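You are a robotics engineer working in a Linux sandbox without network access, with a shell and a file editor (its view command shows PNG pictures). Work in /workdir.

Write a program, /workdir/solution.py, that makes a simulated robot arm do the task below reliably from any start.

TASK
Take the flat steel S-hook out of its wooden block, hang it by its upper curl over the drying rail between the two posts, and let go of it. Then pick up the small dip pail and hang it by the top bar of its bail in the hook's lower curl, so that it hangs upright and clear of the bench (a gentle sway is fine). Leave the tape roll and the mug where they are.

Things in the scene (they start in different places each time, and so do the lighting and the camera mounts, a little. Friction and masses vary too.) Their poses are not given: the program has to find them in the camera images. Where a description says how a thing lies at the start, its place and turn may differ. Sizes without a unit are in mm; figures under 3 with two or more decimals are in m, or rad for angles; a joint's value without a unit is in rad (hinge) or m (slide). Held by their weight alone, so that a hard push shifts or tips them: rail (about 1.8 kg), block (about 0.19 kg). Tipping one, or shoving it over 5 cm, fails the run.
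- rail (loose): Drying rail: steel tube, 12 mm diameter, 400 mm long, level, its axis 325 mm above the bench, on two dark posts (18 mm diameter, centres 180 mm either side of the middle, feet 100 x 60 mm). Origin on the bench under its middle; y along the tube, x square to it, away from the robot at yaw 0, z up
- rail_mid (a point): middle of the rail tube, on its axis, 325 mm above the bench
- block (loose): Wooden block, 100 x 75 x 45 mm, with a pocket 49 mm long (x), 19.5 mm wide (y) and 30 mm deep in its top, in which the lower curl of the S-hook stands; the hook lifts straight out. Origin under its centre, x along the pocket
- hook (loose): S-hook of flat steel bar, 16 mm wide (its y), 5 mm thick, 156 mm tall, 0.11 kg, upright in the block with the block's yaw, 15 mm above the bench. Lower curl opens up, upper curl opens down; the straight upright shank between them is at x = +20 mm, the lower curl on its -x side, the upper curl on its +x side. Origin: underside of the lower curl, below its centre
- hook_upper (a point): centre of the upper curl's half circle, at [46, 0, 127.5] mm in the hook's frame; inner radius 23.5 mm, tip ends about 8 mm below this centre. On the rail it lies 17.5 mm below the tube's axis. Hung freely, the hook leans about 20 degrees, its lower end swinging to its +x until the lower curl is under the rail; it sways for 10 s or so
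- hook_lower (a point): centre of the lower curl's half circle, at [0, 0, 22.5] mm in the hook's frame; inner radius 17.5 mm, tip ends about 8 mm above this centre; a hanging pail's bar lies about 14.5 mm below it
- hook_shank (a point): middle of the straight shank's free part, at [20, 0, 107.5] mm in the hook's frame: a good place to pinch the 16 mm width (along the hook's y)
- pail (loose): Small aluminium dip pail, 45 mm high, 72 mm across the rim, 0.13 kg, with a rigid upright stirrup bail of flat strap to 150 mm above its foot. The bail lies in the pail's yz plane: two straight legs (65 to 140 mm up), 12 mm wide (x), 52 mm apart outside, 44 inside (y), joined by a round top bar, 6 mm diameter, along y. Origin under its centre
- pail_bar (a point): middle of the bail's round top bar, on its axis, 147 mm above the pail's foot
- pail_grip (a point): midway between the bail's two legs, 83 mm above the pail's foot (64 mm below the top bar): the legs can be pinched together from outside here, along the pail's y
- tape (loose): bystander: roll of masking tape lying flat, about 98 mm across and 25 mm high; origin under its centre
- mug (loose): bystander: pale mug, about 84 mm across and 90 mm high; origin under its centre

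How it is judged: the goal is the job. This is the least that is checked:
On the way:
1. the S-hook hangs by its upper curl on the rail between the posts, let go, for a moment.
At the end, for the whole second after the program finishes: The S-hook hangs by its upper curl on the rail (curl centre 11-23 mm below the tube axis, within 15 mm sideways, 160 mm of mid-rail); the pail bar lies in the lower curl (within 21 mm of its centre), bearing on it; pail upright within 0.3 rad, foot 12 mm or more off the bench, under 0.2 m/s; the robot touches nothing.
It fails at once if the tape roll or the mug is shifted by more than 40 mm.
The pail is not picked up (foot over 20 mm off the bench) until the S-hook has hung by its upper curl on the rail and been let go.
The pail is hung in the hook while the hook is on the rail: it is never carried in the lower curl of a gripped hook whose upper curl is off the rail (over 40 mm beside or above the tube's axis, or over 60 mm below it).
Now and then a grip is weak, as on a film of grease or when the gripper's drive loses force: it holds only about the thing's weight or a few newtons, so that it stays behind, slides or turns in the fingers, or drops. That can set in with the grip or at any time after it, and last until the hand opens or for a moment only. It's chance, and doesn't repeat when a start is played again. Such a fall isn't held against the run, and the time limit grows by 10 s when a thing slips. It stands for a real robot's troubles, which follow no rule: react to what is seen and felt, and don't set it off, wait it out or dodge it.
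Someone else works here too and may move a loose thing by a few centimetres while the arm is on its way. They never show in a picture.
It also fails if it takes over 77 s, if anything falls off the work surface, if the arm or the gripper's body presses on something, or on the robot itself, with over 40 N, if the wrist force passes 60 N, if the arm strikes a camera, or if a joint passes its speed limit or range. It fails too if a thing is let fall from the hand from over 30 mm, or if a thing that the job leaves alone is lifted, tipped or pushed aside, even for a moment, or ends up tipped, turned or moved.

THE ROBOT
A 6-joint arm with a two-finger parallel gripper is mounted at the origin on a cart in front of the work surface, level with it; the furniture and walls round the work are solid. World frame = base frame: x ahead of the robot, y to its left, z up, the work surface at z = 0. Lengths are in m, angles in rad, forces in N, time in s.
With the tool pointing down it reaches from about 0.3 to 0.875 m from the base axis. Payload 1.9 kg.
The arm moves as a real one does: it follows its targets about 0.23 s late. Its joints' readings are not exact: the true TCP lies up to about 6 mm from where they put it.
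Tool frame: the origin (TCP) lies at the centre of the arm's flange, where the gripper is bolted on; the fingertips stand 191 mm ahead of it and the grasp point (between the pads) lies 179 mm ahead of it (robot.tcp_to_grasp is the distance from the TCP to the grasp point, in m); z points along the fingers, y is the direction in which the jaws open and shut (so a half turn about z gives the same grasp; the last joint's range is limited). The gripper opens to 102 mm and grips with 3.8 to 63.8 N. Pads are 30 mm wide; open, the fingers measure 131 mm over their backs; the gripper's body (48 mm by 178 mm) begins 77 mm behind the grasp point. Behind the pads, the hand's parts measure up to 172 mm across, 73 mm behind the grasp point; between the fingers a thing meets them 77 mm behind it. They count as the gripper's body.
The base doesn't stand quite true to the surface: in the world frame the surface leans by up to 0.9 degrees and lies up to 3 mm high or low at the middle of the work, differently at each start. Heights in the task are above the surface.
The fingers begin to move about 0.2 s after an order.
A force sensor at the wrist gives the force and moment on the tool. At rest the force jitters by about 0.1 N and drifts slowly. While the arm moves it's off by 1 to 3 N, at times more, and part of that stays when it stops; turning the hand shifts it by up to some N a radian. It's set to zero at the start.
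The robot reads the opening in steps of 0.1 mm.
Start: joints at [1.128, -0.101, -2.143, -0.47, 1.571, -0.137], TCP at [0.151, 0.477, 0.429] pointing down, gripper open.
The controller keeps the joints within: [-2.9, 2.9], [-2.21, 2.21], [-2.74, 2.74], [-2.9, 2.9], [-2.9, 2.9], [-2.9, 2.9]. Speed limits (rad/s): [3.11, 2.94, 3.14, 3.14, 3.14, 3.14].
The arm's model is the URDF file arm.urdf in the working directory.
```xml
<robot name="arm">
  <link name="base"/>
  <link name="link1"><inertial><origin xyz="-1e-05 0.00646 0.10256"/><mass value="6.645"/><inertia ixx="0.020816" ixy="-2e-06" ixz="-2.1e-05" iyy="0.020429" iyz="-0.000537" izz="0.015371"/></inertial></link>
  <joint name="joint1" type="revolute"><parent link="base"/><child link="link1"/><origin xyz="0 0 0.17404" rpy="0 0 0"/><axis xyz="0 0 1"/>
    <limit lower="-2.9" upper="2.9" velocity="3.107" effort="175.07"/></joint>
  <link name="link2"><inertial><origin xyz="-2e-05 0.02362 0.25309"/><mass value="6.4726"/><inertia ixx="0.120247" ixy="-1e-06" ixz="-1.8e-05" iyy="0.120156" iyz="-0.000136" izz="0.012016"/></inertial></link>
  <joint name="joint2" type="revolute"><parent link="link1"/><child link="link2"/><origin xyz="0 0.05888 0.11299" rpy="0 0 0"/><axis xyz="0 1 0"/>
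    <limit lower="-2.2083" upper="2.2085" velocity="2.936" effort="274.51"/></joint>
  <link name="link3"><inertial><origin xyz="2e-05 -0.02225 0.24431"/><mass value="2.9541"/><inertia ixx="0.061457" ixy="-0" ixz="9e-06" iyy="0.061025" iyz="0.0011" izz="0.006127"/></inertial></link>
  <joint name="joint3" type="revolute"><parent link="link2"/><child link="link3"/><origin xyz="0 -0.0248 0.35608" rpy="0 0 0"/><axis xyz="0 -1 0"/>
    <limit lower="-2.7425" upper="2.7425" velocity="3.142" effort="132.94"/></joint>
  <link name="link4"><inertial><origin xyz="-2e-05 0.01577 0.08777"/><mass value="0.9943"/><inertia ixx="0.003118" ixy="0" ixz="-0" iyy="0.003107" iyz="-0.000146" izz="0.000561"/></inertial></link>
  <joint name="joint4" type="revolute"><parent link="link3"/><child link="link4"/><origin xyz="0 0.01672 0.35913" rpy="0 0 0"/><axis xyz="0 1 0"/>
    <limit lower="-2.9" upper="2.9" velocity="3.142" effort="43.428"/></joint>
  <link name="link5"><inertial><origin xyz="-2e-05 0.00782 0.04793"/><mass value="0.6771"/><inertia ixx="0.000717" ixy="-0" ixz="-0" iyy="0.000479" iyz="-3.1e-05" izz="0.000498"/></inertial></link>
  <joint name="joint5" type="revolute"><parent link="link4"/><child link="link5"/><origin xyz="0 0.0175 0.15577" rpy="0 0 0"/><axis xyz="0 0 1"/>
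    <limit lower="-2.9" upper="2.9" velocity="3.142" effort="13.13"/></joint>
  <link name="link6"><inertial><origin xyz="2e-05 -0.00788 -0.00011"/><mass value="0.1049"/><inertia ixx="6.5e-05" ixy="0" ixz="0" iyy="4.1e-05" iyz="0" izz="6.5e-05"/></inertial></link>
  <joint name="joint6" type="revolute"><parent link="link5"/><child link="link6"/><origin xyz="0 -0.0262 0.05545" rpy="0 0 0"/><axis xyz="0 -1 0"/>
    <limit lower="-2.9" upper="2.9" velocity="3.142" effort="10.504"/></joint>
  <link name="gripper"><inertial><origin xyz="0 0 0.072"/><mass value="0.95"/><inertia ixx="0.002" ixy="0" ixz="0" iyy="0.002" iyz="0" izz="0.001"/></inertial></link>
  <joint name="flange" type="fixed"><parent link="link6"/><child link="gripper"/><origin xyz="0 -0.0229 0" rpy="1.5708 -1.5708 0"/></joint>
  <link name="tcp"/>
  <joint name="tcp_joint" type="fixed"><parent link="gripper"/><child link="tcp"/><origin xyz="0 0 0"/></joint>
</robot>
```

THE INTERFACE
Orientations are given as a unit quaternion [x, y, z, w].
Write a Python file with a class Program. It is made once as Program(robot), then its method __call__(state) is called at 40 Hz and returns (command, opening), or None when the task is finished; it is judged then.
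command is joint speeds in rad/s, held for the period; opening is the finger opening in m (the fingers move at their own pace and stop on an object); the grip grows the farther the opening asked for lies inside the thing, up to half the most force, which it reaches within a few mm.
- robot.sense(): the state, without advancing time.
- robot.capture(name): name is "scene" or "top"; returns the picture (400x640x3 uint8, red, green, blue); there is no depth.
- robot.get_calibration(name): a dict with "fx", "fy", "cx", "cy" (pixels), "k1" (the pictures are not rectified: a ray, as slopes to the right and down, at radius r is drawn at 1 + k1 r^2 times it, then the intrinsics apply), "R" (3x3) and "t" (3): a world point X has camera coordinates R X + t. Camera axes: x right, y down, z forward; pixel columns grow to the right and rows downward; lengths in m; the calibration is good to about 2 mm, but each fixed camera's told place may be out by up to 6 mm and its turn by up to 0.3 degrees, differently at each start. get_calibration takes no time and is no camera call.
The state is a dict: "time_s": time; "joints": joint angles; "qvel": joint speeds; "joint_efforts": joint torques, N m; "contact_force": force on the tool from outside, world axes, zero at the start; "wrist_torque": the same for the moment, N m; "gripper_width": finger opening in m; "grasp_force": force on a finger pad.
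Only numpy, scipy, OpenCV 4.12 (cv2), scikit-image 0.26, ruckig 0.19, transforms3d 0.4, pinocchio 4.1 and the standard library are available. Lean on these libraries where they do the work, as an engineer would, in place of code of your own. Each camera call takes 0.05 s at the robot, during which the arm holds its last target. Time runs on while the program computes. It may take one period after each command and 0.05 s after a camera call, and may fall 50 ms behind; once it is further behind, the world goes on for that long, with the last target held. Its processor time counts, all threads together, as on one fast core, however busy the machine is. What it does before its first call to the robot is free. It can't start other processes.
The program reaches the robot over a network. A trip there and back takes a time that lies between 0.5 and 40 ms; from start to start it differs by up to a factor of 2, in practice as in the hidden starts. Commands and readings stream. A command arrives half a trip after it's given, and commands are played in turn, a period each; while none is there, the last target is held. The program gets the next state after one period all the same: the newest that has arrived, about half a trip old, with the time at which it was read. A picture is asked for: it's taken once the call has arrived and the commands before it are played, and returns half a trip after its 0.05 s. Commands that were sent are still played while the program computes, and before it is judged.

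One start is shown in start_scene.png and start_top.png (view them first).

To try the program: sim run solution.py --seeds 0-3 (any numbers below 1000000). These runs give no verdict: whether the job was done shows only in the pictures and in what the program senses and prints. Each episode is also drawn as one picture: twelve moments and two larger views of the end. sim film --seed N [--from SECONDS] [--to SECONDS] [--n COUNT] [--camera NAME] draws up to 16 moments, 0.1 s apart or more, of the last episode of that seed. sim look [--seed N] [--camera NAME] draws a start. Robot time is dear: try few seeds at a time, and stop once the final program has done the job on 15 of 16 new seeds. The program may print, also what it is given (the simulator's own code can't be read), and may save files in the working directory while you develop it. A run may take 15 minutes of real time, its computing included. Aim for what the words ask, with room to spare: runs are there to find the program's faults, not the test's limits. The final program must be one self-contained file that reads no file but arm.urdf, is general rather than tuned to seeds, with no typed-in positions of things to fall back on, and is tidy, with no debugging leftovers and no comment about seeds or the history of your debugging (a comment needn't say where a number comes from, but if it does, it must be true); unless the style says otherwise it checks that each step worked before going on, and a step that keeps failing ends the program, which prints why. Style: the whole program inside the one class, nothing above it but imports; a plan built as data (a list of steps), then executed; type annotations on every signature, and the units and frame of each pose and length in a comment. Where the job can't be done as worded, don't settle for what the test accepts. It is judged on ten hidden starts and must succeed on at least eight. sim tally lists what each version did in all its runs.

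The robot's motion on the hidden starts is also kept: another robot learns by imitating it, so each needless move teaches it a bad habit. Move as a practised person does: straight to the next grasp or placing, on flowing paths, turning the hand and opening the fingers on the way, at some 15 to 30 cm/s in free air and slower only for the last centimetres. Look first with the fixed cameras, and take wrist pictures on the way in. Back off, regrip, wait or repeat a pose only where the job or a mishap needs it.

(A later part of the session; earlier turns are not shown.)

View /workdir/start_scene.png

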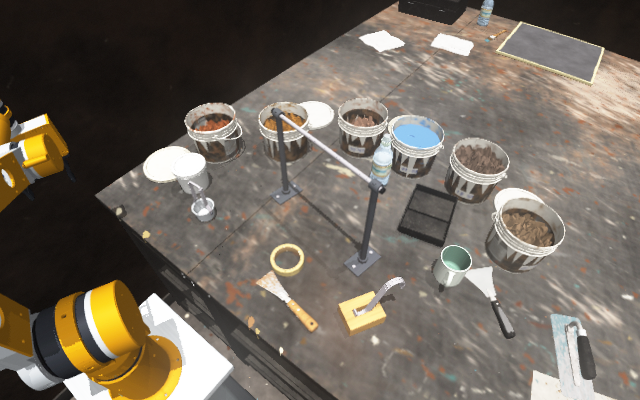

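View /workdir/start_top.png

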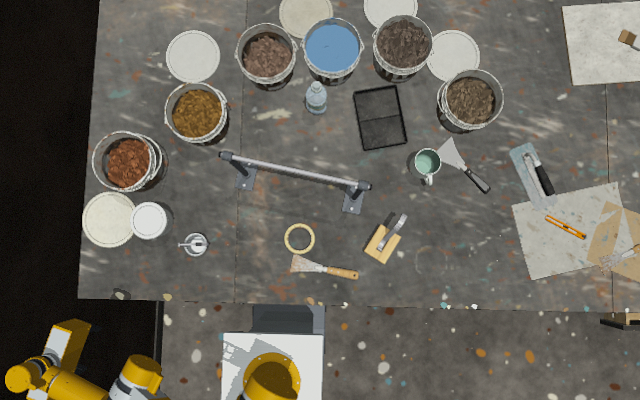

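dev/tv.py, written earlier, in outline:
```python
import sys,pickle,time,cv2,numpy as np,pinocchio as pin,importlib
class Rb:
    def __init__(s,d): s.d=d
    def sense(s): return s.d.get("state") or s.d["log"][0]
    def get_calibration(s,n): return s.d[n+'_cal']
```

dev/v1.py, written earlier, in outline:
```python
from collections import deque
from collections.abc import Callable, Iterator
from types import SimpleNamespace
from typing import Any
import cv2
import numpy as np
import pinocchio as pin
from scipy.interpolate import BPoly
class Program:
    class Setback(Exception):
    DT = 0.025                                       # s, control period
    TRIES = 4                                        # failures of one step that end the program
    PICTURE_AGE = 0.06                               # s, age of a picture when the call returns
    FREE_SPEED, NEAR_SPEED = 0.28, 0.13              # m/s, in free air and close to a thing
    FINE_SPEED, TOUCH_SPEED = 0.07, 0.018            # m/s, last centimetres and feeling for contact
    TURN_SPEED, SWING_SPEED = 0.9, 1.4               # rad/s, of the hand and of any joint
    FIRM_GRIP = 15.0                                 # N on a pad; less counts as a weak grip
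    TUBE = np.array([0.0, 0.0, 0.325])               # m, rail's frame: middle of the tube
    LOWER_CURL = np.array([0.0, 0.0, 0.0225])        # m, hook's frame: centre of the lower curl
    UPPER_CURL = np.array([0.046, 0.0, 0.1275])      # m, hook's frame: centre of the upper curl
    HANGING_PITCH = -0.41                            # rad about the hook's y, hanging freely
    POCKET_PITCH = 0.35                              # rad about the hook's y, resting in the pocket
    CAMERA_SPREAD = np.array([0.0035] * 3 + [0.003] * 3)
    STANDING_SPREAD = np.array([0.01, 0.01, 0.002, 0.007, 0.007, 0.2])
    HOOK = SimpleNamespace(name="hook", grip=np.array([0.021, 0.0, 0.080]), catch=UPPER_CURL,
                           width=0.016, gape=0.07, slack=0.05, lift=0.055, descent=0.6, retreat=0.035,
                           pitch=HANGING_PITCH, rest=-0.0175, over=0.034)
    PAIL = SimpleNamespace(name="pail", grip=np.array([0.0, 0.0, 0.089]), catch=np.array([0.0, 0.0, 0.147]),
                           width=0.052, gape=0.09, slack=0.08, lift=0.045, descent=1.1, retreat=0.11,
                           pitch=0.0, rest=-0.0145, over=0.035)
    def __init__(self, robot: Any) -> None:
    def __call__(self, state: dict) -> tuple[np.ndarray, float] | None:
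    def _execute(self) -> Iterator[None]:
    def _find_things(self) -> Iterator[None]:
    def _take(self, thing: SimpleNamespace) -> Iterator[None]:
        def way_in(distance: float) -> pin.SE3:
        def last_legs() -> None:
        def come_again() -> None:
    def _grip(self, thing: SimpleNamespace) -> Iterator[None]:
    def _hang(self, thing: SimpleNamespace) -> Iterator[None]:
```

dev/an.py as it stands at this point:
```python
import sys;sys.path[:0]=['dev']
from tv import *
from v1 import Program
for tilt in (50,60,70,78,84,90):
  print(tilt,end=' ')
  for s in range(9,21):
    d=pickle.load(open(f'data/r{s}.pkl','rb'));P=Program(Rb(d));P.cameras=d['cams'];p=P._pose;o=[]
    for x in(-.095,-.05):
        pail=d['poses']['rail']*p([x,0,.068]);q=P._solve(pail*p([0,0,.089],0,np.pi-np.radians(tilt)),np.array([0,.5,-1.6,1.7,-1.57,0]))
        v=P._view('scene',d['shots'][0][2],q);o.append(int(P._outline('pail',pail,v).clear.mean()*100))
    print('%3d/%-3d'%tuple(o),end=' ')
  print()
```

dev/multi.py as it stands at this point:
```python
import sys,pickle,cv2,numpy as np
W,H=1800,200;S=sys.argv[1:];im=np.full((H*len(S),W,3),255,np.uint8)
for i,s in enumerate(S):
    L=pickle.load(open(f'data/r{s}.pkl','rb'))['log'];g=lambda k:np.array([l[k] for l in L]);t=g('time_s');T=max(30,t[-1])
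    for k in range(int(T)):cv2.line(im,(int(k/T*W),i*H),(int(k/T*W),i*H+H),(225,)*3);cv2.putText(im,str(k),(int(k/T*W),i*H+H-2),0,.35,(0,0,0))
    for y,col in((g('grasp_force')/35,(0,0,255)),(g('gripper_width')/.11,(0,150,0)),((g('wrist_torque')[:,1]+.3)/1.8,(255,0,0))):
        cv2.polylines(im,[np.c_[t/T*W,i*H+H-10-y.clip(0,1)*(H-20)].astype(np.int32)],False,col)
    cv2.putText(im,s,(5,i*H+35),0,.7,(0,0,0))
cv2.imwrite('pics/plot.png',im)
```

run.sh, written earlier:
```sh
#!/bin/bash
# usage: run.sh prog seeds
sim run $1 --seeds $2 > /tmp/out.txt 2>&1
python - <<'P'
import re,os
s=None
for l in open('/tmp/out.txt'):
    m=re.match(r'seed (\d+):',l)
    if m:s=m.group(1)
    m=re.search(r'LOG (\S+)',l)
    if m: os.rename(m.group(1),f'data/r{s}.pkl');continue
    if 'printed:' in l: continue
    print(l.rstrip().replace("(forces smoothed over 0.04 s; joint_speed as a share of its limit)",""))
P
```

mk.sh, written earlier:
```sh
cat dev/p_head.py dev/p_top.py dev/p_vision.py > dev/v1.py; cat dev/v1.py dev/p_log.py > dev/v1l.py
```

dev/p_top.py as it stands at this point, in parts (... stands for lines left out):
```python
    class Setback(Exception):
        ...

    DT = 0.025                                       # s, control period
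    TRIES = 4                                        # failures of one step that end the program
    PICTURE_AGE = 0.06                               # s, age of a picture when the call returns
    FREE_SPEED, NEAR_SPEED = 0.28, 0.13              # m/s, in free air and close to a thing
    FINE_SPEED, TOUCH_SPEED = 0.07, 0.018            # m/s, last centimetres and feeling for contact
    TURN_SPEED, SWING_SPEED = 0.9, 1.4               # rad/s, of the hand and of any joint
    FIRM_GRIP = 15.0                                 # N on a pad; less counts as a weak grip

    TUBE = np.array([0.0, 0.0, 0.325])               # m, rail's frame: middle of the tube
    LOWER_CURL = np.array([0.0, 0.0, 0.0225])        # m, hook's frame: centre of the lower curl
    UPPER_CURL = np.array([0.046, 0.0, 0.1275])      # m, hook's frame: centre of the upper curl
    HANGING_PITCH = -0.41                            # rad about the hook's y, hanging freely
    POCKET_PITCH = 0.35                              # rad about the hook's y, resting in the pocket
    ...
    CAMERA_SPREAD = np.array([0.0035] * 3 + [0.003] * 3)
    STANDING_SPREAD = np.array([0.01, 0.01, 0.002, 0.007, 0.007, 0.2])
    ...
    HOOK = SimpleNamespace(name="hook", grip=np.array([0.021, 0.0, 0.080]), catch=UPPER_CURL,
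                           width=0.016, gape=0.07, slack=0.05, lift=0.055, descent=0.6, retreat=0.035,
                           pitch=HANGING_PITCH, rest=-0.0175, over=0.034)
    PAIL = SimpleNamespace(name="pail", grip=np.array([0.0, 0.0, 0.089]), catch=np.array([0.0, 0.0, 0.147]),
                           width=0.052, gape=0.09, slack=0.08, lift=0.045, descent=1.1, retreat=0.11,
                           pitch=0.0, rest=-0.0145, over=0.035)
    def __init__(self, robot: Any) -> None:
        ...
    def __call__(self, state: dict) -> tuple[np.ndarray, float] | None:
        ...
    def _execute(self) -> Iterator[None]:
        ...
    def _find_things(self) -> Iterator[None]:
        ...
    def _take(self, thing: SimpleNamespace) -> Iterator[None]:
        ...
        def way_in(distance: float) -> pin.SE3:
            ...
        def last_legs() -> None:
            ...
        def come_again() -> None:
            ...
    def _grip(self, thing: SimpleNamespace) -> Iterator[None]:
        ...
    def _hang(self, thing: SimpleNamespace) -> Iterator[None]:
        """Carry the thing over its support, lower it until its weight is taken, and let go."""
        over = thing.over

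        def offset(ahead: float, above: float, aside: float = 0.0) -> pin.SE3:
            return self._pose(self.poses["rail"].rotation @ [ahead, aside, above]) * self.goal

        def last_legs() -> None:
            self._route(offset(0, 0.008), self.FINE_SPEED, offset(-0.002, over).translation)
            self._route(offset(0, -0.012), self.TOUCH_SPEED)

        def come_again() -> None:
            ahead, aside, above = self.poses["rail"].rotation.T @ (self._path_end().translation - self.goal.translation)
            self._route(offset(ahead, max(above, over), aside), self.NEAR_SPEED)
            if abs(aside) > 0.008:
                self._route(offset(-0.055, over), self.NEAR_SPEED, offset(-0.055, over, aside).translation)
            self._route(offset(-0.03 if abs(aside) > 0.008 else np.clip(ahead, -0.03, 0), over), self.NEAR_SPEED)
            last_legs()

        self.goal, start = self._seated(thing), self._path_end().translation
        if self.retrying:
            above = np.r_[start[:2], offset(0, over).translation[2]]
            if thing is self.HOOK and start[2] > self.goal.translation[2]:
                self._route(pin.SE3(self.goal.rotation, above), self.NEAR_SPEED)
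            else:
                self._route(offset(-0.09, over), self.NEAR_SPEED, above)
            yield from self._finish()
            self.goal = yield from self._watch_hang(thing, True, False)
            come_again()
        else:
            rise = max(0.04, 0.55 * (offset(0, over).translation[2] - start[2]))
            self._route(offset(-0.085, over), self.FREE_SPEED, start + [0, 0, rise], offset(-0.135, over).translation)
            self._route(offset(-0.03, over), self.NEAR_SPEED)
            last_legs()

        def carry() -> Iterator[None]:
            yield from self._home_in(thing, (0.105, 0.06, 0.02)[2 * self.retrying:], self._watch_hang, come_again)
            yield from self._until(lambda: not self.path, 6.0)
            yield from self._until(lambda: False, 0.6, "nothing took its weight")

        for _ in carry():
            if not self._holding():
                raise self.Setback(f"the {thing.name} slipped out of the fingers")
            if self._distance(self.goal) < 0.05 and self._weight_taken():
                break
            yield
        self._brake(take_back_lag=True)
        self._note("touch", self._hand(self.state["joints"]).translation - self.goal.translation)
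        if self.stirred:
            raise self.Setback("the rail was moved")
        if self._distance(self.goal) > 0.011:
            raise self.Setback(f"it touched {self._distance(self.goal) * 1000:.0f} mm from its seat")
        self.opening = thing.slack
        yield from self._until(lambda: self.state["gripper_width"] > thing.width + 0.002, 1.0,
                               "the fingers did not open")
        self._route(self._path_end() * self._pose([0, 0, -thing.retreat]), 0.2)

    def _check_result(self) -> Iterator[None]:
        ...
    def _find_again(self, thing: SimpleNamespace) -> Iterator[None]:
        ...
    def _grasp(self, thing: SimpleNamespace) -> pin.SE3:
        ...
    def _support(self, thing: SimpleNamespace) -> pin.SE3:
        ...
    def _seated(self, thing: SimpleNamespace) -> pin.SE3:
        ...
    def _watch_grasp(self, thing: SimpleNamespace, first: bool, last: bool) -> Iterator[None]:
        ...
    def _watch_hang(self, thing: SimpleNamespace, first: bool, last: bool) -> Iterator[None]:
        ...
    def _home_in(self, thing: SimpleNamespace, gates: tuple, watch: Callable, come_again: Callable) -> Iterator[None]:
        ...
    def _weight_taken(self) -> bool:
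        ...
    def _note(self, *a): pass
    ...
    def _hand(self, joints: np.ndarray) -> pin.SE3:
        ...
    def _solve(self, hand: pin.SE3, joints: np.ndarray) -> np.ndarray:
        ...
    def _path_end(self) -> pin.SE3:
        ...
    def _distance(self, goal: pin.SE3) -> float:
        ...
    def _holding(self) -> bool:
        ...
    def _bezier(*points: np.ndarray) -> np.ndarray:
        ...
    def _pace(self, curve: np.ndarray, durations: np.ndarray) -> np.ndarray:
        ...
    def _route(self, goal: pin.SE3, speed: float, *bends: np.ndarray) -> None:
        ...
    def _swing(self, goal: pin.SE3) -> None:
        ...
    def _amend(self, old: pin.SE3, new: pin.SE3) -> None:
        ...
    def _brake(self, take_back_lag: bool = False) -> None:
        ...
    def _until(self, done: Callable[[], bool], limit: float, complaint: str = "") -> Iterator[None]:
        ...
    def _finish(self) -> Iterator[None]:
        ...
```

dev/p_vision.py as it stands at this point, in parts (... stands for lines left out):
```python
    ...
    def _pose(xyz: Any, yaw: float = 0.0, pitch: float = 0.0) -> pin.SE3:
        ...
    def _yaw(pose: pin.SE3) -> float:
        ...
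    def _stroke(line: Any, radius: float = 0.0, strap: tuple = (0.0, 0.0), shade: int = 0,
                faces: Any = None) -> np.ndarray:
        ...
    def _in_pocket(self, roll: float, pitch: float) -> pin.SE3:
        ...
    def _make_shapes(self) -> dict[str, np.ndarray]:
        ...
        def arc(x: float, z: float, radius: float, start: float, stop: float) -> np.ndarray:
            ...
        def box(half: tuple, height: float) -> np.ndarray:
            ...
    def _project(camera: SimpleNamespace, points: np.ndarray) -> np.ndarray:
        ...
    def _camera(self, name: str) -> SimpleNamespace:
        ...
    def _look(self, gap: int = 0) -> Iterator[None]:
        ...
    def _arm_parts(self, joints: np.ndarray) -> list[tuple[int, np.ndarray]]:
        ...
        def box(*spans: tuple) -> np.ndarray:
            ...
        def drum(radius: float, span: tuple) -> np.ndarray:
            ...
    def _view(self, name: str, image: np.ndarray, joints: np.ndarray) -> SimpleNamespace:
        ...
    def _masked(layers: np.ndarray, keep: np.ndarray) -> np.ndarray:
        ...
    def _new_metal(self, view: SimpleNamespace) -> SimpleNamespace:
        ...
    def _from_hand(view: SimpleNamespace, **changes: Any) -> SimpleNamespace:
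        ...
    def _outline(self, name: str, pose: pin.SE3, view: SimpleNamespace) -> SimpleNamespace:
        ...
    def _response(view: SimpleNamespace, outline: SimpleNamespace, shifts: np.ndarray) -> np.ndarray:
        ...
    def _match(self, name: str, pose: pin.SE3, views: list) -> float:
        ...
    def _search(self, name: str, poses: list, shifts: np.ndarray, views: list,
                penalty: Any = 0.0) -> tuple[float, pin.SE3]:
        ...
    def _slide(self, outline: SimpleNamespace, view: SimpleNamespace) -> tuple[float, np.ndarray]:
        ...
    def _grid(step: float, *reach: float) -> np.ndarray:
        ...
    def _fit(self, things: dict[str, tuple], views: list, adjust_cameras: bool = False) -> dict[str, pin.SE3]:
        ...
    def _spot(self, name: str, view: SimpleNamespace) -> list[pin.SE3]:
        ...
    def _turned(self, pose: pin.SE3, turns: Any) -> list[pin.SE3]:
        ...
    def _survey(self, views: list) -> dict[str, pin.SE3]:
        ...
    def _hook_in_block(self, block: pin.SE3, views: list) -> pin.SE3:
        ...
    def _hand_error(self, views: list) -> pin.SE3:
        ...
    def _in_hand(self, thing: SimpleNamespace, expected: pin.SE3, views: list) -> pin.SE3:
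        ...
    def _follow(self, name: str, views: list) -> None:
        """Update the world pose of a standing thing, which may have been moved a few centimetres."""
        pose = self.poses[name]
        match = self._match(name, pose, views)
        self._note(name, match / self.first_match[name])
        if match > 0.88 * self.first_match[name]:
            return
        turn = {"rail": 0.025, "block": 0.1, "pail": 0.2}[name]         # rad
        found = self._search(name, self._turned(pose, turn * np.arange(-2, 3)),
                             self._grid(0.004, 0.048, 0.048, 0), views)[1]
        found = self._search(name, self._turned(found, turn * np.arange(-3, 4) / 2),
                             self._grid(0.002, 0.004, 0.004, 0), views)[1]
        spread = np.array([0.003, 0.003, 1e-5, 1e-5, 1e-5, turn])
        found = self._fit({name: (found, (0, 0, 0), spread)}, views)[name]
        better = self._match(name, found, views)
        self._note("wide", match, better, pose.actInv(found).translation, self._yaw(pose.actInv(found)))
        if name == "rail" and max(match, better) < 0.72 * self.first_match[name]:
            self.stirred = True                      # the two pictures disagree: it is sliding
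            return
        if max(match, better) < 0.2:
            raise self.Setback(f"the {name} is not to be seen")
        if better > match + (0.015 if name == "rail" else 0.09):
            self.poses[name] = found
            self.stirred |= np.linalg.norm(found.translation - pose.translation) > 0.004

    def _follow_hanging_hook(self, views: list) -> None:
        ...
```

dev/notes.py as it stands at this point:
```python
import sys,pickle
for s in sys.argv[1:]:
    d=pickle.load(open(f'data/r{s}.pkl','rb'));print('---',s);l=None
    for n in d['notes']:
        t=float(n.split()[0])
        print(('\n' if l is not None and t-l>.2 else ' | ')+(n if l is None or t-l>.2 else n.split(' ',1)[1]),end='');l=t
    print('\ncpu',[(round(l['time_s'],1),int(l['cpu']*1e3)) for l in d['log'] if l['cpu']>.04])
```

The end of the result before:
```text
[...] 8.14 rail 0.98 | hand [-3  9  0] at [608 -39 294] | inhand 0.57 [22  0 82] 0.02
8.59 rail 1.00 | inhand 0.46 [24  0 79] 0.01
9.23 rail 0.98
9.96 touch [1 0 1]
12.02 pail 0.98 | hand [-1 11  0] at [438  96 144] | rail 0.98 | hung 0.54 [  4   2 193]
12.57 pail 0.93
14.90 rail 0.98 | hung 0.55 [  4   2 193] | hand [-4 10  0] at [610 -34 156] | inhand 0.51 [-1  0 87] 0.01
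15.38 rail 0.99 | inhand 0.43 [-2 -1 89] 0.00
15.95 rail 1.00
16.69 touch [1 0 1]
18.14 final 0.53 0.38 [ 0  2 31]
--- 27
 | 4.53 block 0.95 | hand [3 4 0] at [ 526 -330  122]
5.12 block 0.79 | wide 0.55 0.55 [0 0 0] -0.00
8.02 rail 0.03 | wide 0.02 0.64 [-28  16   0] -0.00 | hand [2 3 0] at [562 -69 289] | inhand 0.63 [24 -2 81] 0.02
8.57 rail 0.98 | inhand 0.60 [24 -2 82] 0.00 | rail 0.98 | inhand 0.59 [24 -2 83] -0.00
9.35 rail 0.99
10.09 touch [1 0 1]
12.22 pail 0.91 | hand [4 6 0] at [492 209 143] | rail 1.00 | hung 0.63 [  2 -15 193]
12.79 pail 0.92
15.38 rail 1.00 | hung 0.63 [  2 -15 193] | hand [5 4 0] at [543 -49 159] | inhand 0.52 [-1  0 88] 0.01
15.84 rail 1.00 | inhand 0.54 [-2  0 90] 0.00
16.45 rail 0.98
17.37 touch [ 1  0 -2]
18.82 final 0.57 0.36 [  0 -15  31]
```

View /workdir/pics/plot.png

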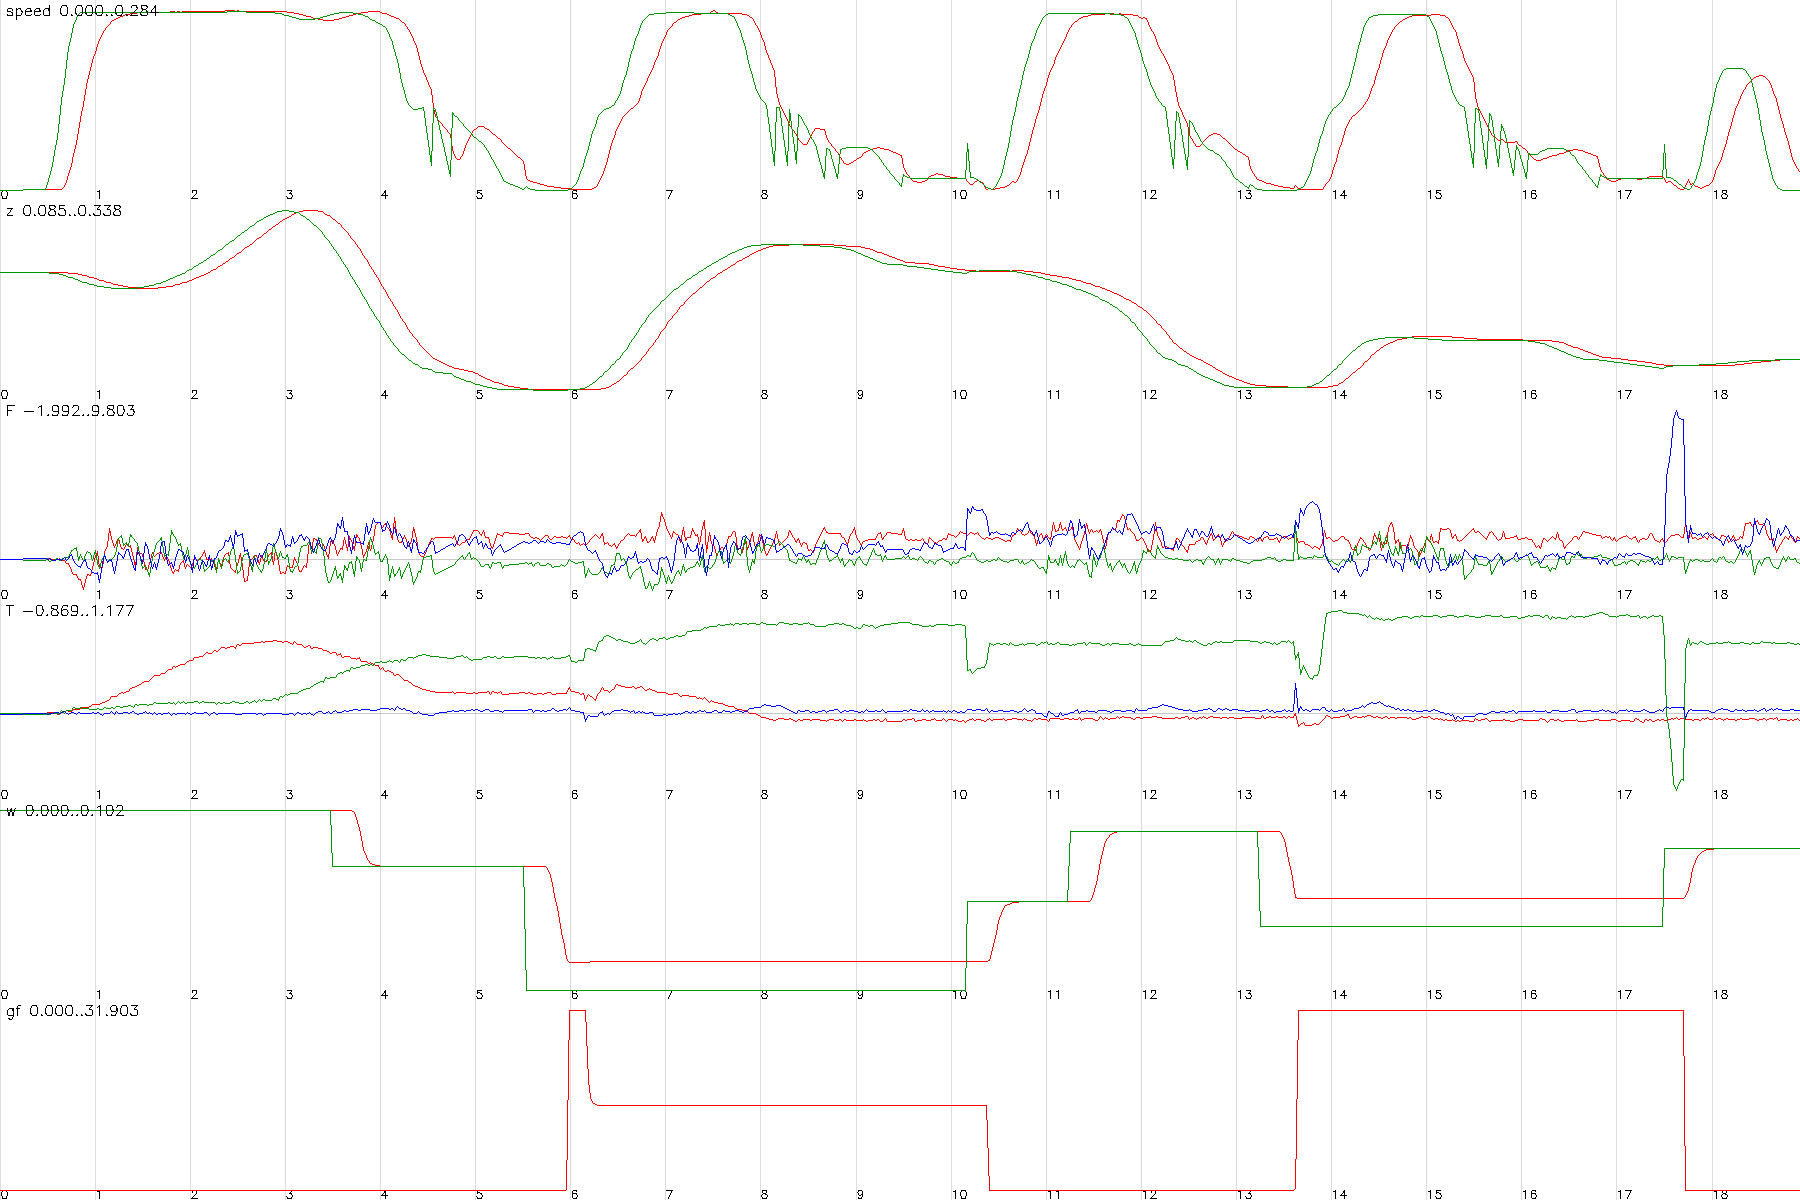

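```bash
cd /workdir; python - <<'E'
s=open('dev/p_top.py').read()
s=s.replace("FIRM_GRIP = 15.0","FIRM_GRIP = 22.0")
a=s.index("            above = np.r_[start[:2]"); b=s.index("            self.goal = yield from self._watch_hang")
s=s[:a]+'''            if start[2] < self.goal.translation[2]:  # it went down past its seat: back right out
                self._route(offset(-0.09, over), self.NEAR_SPEED, np.r_[start[:2], start[2] + over])
            yield from self._until(lambda: False, 0.3)
            yield from self._finish()
'''+s[b:]
s=s.replace("self._route(offset(ahead, max(above, over), aside), self.NEAR_SPEED)","self._route(offset(min(ahead, 0), max(above, over), aside), self.NEAR_SPEED)")
s=s.replace("np.clip(ahead, -0.03, 0), over)","np.clip(ahead, -0.03, -0.002), over)")
open('dev/p_top.py','w').write(s)
s=open('dev/p_vision.py').read()
s=s.replace('''        turn = {"rail": 0.025''','''        seen = [self._outline(name, pose, view).clear.mean() for view in views]
        views = [view for view, share in zip(views, seen) if share >= 0.5 * max(seen)]
        match = self._match(name, pose, views)
        turn = {"rail": 0.025''')
open('dev/p_vision.py','w').write(s)
E
sh dev/mk.sh
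cat > dev/an.py <<'E'
import sys;sys.path[:0]=['dev']
from tv import *
from v1 import Program
rng=np.random.default_rng(0)
for s in (20,21,22,23,25,26,27):
    d=pickle.load(open(f'data/r{s}.pkl','rb'));P=Program(Rb(d));p=P._pose
    mk=lambda k:[P._view(n,im,st['joints']-.06*st['qvel']) for _,n,im,st,_ in d['shots'][k:k+2]]
    v=mk(0);ps=P._survey(v);P.first_match={n:P._match(n,x,v) for n,x in ps.items()};n=len(d['shots']);print(s,end=' ')
    for name,k in(('block',2),('block',4),('pail',n-12),('pail',n-10)):
        v=mk(k);o=[]
        for i in range(5):
            a=rng.uniform(0,6.3);r=rng.uniform(.015,.038);P.poses={name:p([r*np.cos(a),r*np.sin(a),0])*ps[name]*p([0,0,0],rng.uniform(-.15,.15))}
            try:P._follow(name,v);o.append(int(1e3*np.linalg.norm(P.poses[name].translation-ps[name].translation)))
            except P.Setback:o.append('X')
        print(name,o,end=' ')
    print()
E
python dev/an.py
cat > dev/f_slide.py <<'E'
_L=Program
class Program(_L):
    def _grasp(s,thing):
        g=super()._grasp(thing)
        return s._pose(s.poses[thing.name].rotation[:,2]*(SL if thing is s.HOOK else .028))*g
    def _grip(s,thing):
        ok=yield from super()._grip(thing)
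        s.held=_L._grasp(s,thing).actInv(s.poses[thing.name]);return ok
E
cat > dev/f_drop.py <<'E'
_L=Program
class Program(_L):
    t0=None
    def __call__(s,st):
        out=super().__call__(st)
        if s.t0 is None and s.opening>.03 and s._holding() and st['grasp_force']>20: s.t0=st['time_s']
        if out and s.t0 and DT0<st['time_s']-s.t0<DT0+.25: return out[0],.06
        return out
E
(cat dev/v1l.py; echo SL=.022; cat dev/f_slide.py) > dev/t1.py; (cat dev/v1l.py; echo SL=.04; cat dev/f_slide.py) > dev/t2.py; (cat dev/v1l.py; echo DT0=.9; cat dev/f_drop.py) > dev/t3.py;  (cat dev/v1l.py; echo DT0=2.2; cat dev/f_drop.py) > dev/t4.py
for a in "t1 15" "t2 21" "t3 22" "t4 25" "v1l 24"; do set -- $a; dev/run.sh dev/$1.py $2; python dev/notes.py $2 | grep -v ^cpu | cut -c1-200; done; python dev/multi.py 15 21 22 25 24
```

View /workdir/pics/plot.png

```text
20 block [3, 1, 2, 2, 2] block [0, 0, 0, 1, 0] pail [0, 0, 0, 0, 0] pail [0, 0, 0, 0, 0] 
21 block [0, 0, 0, 0, 0] block [2, 3, 3, 2, 2] pail [0, 0, 0, 0, 0] pail [0, 0, 0, 1, 0] 
22 block [2, 2, 2, 2, 2] block [4, 4, 4, 4, 4] pail [1, 1, 1, 1, 1] pail [0, 0, 0, 0, 0] 
23 block [0, 0, 0, 0, 0] block [2, 2, 2, 'X', 2] pail [0, 0, 0, 0, 0] pail [0, 0, 0, 0, 0] 
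25 block [0, 0, 0, 0, 0] block [2, 1, 1, 1, 1] pail [0, 0, 0, 0, 0] pail [0, 0, 0, 0, 0] 
26 block [0, 0, 0, 0, 0] block [62, 62, 27, 28, 28] pail [0, 0, 0, 0, 0] pail [0, 0, 0, 0, 0] 
27 block [0, 0, 0, 0, 0] block [57, 43, 1, 0, 0] pail [0, 0, 0, 0, 0] pail [0, 0, 0, 0, 0] 
seed 15: ran (21.58 s, 0.43 s of it while the program computed)
  peaks : {'wrist_N': 7.32, 'joint_speed': 0.44}
    8.5 s: could not hang the hook: it touched 38 mm from its seat
    The hook hangs on the rail and the pail hangs in the hook.
seed 15 drawn, picture: /workdir/pics/film_62_15.png
1 run
--- 15
 | 4.43 block 0.84 | wide 0.56 0.57 [ 0 -1  0] 0.01 | hand [1 3 0] at [ 482 -303  143]
5.09 block 0.76 | wide 0.47 0.48 [ 2 -3  0] 0.04
7.97 rail 0.99 | hand [1 2 0] at [630 -68 289] | inhand 0.55 [ 21  -1 103] 0.04
8.49 touch [-33  -5  18]
8.93 rail 0.96 | hand [2 3 0] at [662 -60 303] | inhand 0.47 [ 23  -1 104] 0.04
10.03 rail 0.95
10.82 touch [0 0 0]
13.08 pail 0.91 | hand [2 4 0] at [473 201 171] | rail 0.97 | hung 0.55 [  3   0 193]
13.65 pail 0.98
16.35 rail 0.95 | hung 0.54 [  3   1 193] | hand [1 4 0] at [631 -60 158] | inhand 0.50 [ -1   0 117] 0.01
16.95 rail 0.97 | inhand 0.51 [ -2   0 117] 0.01
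17.86 rail 0.96
18.65 touch [0 0 0]
20.07 final 0.51 0.33 [ 0  0 31]
seed 21: ran (21.28 s, 0.67 s of it while the program computed)
  peaks : {'wrist_N': 7.25, 'joint_speed': 0.45}
    The hook hangs on the rail and the pail hangs in the hook.
seed 21 drawn, picture: /workdir/pics/film_63_21.png
1 run
--- 21
 | 4.38 block 0.89 | hand [5 7 0] at [ 460 -286  163]
5.05 block 0.78 | wide 0.48 0.52 [ 2 -3  0] 0.04
7.73 rail 0.99 | hand [5 7 0] at [546 -68 289] | inhand 0.60 [ 23  -2 121] 0.01
8.28 rail 0.97 | inhand 0.58 [ 22  -3 122] 0.01
9.34 rail 0.95
10.31 touch [ 0  0 -3]
12.47 pail 0.78 | wide 0.38 0.39 [0 1 0] 0.00 | hand [ 6 13  0] at [468 197 171] | rail 0.97 | hung 0.52 [  3  -3 193]
13.09 pail 0.94
15.75 rail 0.97 | hung 0.53 [  2  -3 193] | hand [6 9 0] at [551 -58 160] | inhand 0.47 [  1   0 115] -0.01
16.37 rail 0.97 | inhand 0.53 [ -3  -2 119] 0.03
17.36 rail 0.95
18.32 touch [ 1  0 -3]
19.77 final 0.47 0.29 [-3 -2 31]
seed 22: ran (20.07 s, 0.91 s of it while the program computed)
  peaks : {'wrist_N': 16.84, 'joint_speed': 0.45}
    15.0 s: could not hang the pail: the pail slipped out of the fingers
    16.4 s: could not take the pail: the pail is not to be seen
    17.7 s: could not take the pail: the pail is not to be seen
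    18.2 s: could not take the pail: the pail is not to be seen
    18.5 s: could not take the pail: the place is out of reach
    Giving up: 'take the pail' failed 4 times.
seed 22 drawn, picture: /workdir/pics/film_64_22.png
1 run
--- 22
 | 4.54 block 0.86 | wide 0.52 0.58 [ 0 -3  0] 0.04 | hand [-1  5  0] at [ 504 -320  127]
5.20 block 0.71 | wide 0.45 0.51 [ 2 -4  0] 0.04
8.08 rail 0.98 | hand [-2  5  0] at [610 -50 288] | inhand 0.58 [20 -1 81] 0.03
8.58 rail 0.99 | inhand 0.46 [19 -3 82] 0.01
9.22 rail 0.98
10.07 touch [ 0  0 -1]
12.28 pail 0.83 | wide 0.39 0.41 [0 1 0] 0.02 | hand [1 7 0] at [433 169 144] | rail 0.97 | hung 0.56 [  4   0 193]
12.88 pail 0.95
16.42 pail 0.30 | wide 0.14 0.16 [-37 -52   0] 0.18
17.73 pail 0.29 | wide 0.13 0.17 [-36 -52   0] -0.21
18.23 pail 0.27 | wide 0.13 0.17 [-26 -59   0] 0.00
18.52 pail 0.27 | wide 0.13 0.25 [ 14 -65   0] -0.78
seed 25: ran (25.22 s, 0.29 s of it while the program computed)
  peaks : {'wrist_N': 37.44, 'joint_speed': 0.45}
    15.9 s: could not hang the pail: it touched 49 mm from its seat
    16.5 s: could not hang the pail: it touched 40 mm from its seat
    17.6 s: could not hang the pail: it touched 38 mm from its seat
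    23.9 s: could not hang the pail: the hand is stuck
    Giving up: 'hang the pail' failed 4 times.
seed 25 drawn, picture: /workdir/pics/film_65_25.png
1 run
--- 25
 | 4.61 block 0.98 | hand [-1  0  0] at [ 388 -343  131]
5.32 block 0.71 | wide 0.46 0.47 [2 0 0] 0.01
8.02 rail 1.00 | hand [-3  0  0] at [ 505 -153  288] | inhand 0.63 [20  0 79] -0.00
8.53 rail 0.96 | inhand 0.60 [21  0 79] 0.00
9.12 rail 0.94
9.88 touch [0 0 0]
12.14 pail 0.95 | hand [-2  4  0] at [453 160 142] | rail 0.95 | hung 0.60 [  1   0 193]
12.70 pail 0.93
15.45 rail 0.96 | hung 0.60 [  1   0 193] | hand [0 1 0] at [ 513 -142  158] | inhand 0.52 [-2 -1 92] 0.01
15.88 rail 0.96 | touch [-35  -1  34]
16.32 rail 0.95 | hung 0.60 [  0  -1 193] | hand [-1  2  0] at [ 566 -151  157] | inhand 0.21 [ 7 -3 93] -0.01 | touch [-22   0  34]
16.92 rail 0.94 | hung 0.60 [  0  -1 193] | hand [-1  2  0] at [ 567 -151  157] | inhand 0.21 [ 7 -3 93] -0.01
17.58 touch [-16   0  34]
seed 24: ran (22.64 s, 0.62 s of it while the program computed)
  peaks : {'wrist_N': 9.66, 'joint_speed': 0.44}; upsets: ['rail was moved 35 mm at 8.8 s']
    9.1 s: could not hang the hook: the rail was moved
    9.7 s: could not hang the hook: it touched 12 mm from its seat
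    The hook hangs on the rail and the pail hangs in the hook.
seed 24 drawn, picture: /workdir/pics/film_66_24.png
1 run
--- 24
 | 4.30 block 0.91 | hand [-4  8  0] at [ 476 -270  122]
4.94 block 0.82 | wide 0.50 0.50 [-1 -2  0] 0.01
7.83 rail 0.99 | hand [-2  9  0] at [586 -50 294] | inhand 0.51 [22  0 82] 0.01
8.29 rail 0.97 | inhand 0.41 [21 -1 82] 0.00
8.95 rail -0.19 | wide -0.13 0.64 [-17 -30   0] 0.00 | touch [17  3 12]
9.57 rail 0.26 | wide 0.17 0.63 [6 1 0] -0.00 | hand [-4 10  0] at [659 -39 266] | inhand 0.38 [21 -1 85] -0.03 | rail 0.92 | touch [10  3  6]
10.18 rail 0.92 | hand [-3 10  0] at [658 -39 265] | inhand 0.40 [25 -1 87] -0.02 | rail 0.91
12.08 touch [0 0 0]
14.38 pail 0.95 | hand [-3 11  0] at [408 196 141] | rail 0.43 | wide 0.29 0.63 [-6 -1  0] -0.00 | hung 0.48 [  7  30 194] | pail 0.93
15.06 pail 0.91
17.69 rail 0.94 | hung 0.48 [  5  31 193] | hand [-2 10  0] at [571 -52 158] | inhand 0.56 [-3 -1 90] 0.01
18.11 rail 0.93 | inhand 0.52 [-2 -1 89] 0.02
18.82 rail 0.93
19.73 touch [ 1  0 -3]
21.16 final 0.58 0.41 [ 3 29 31]
```

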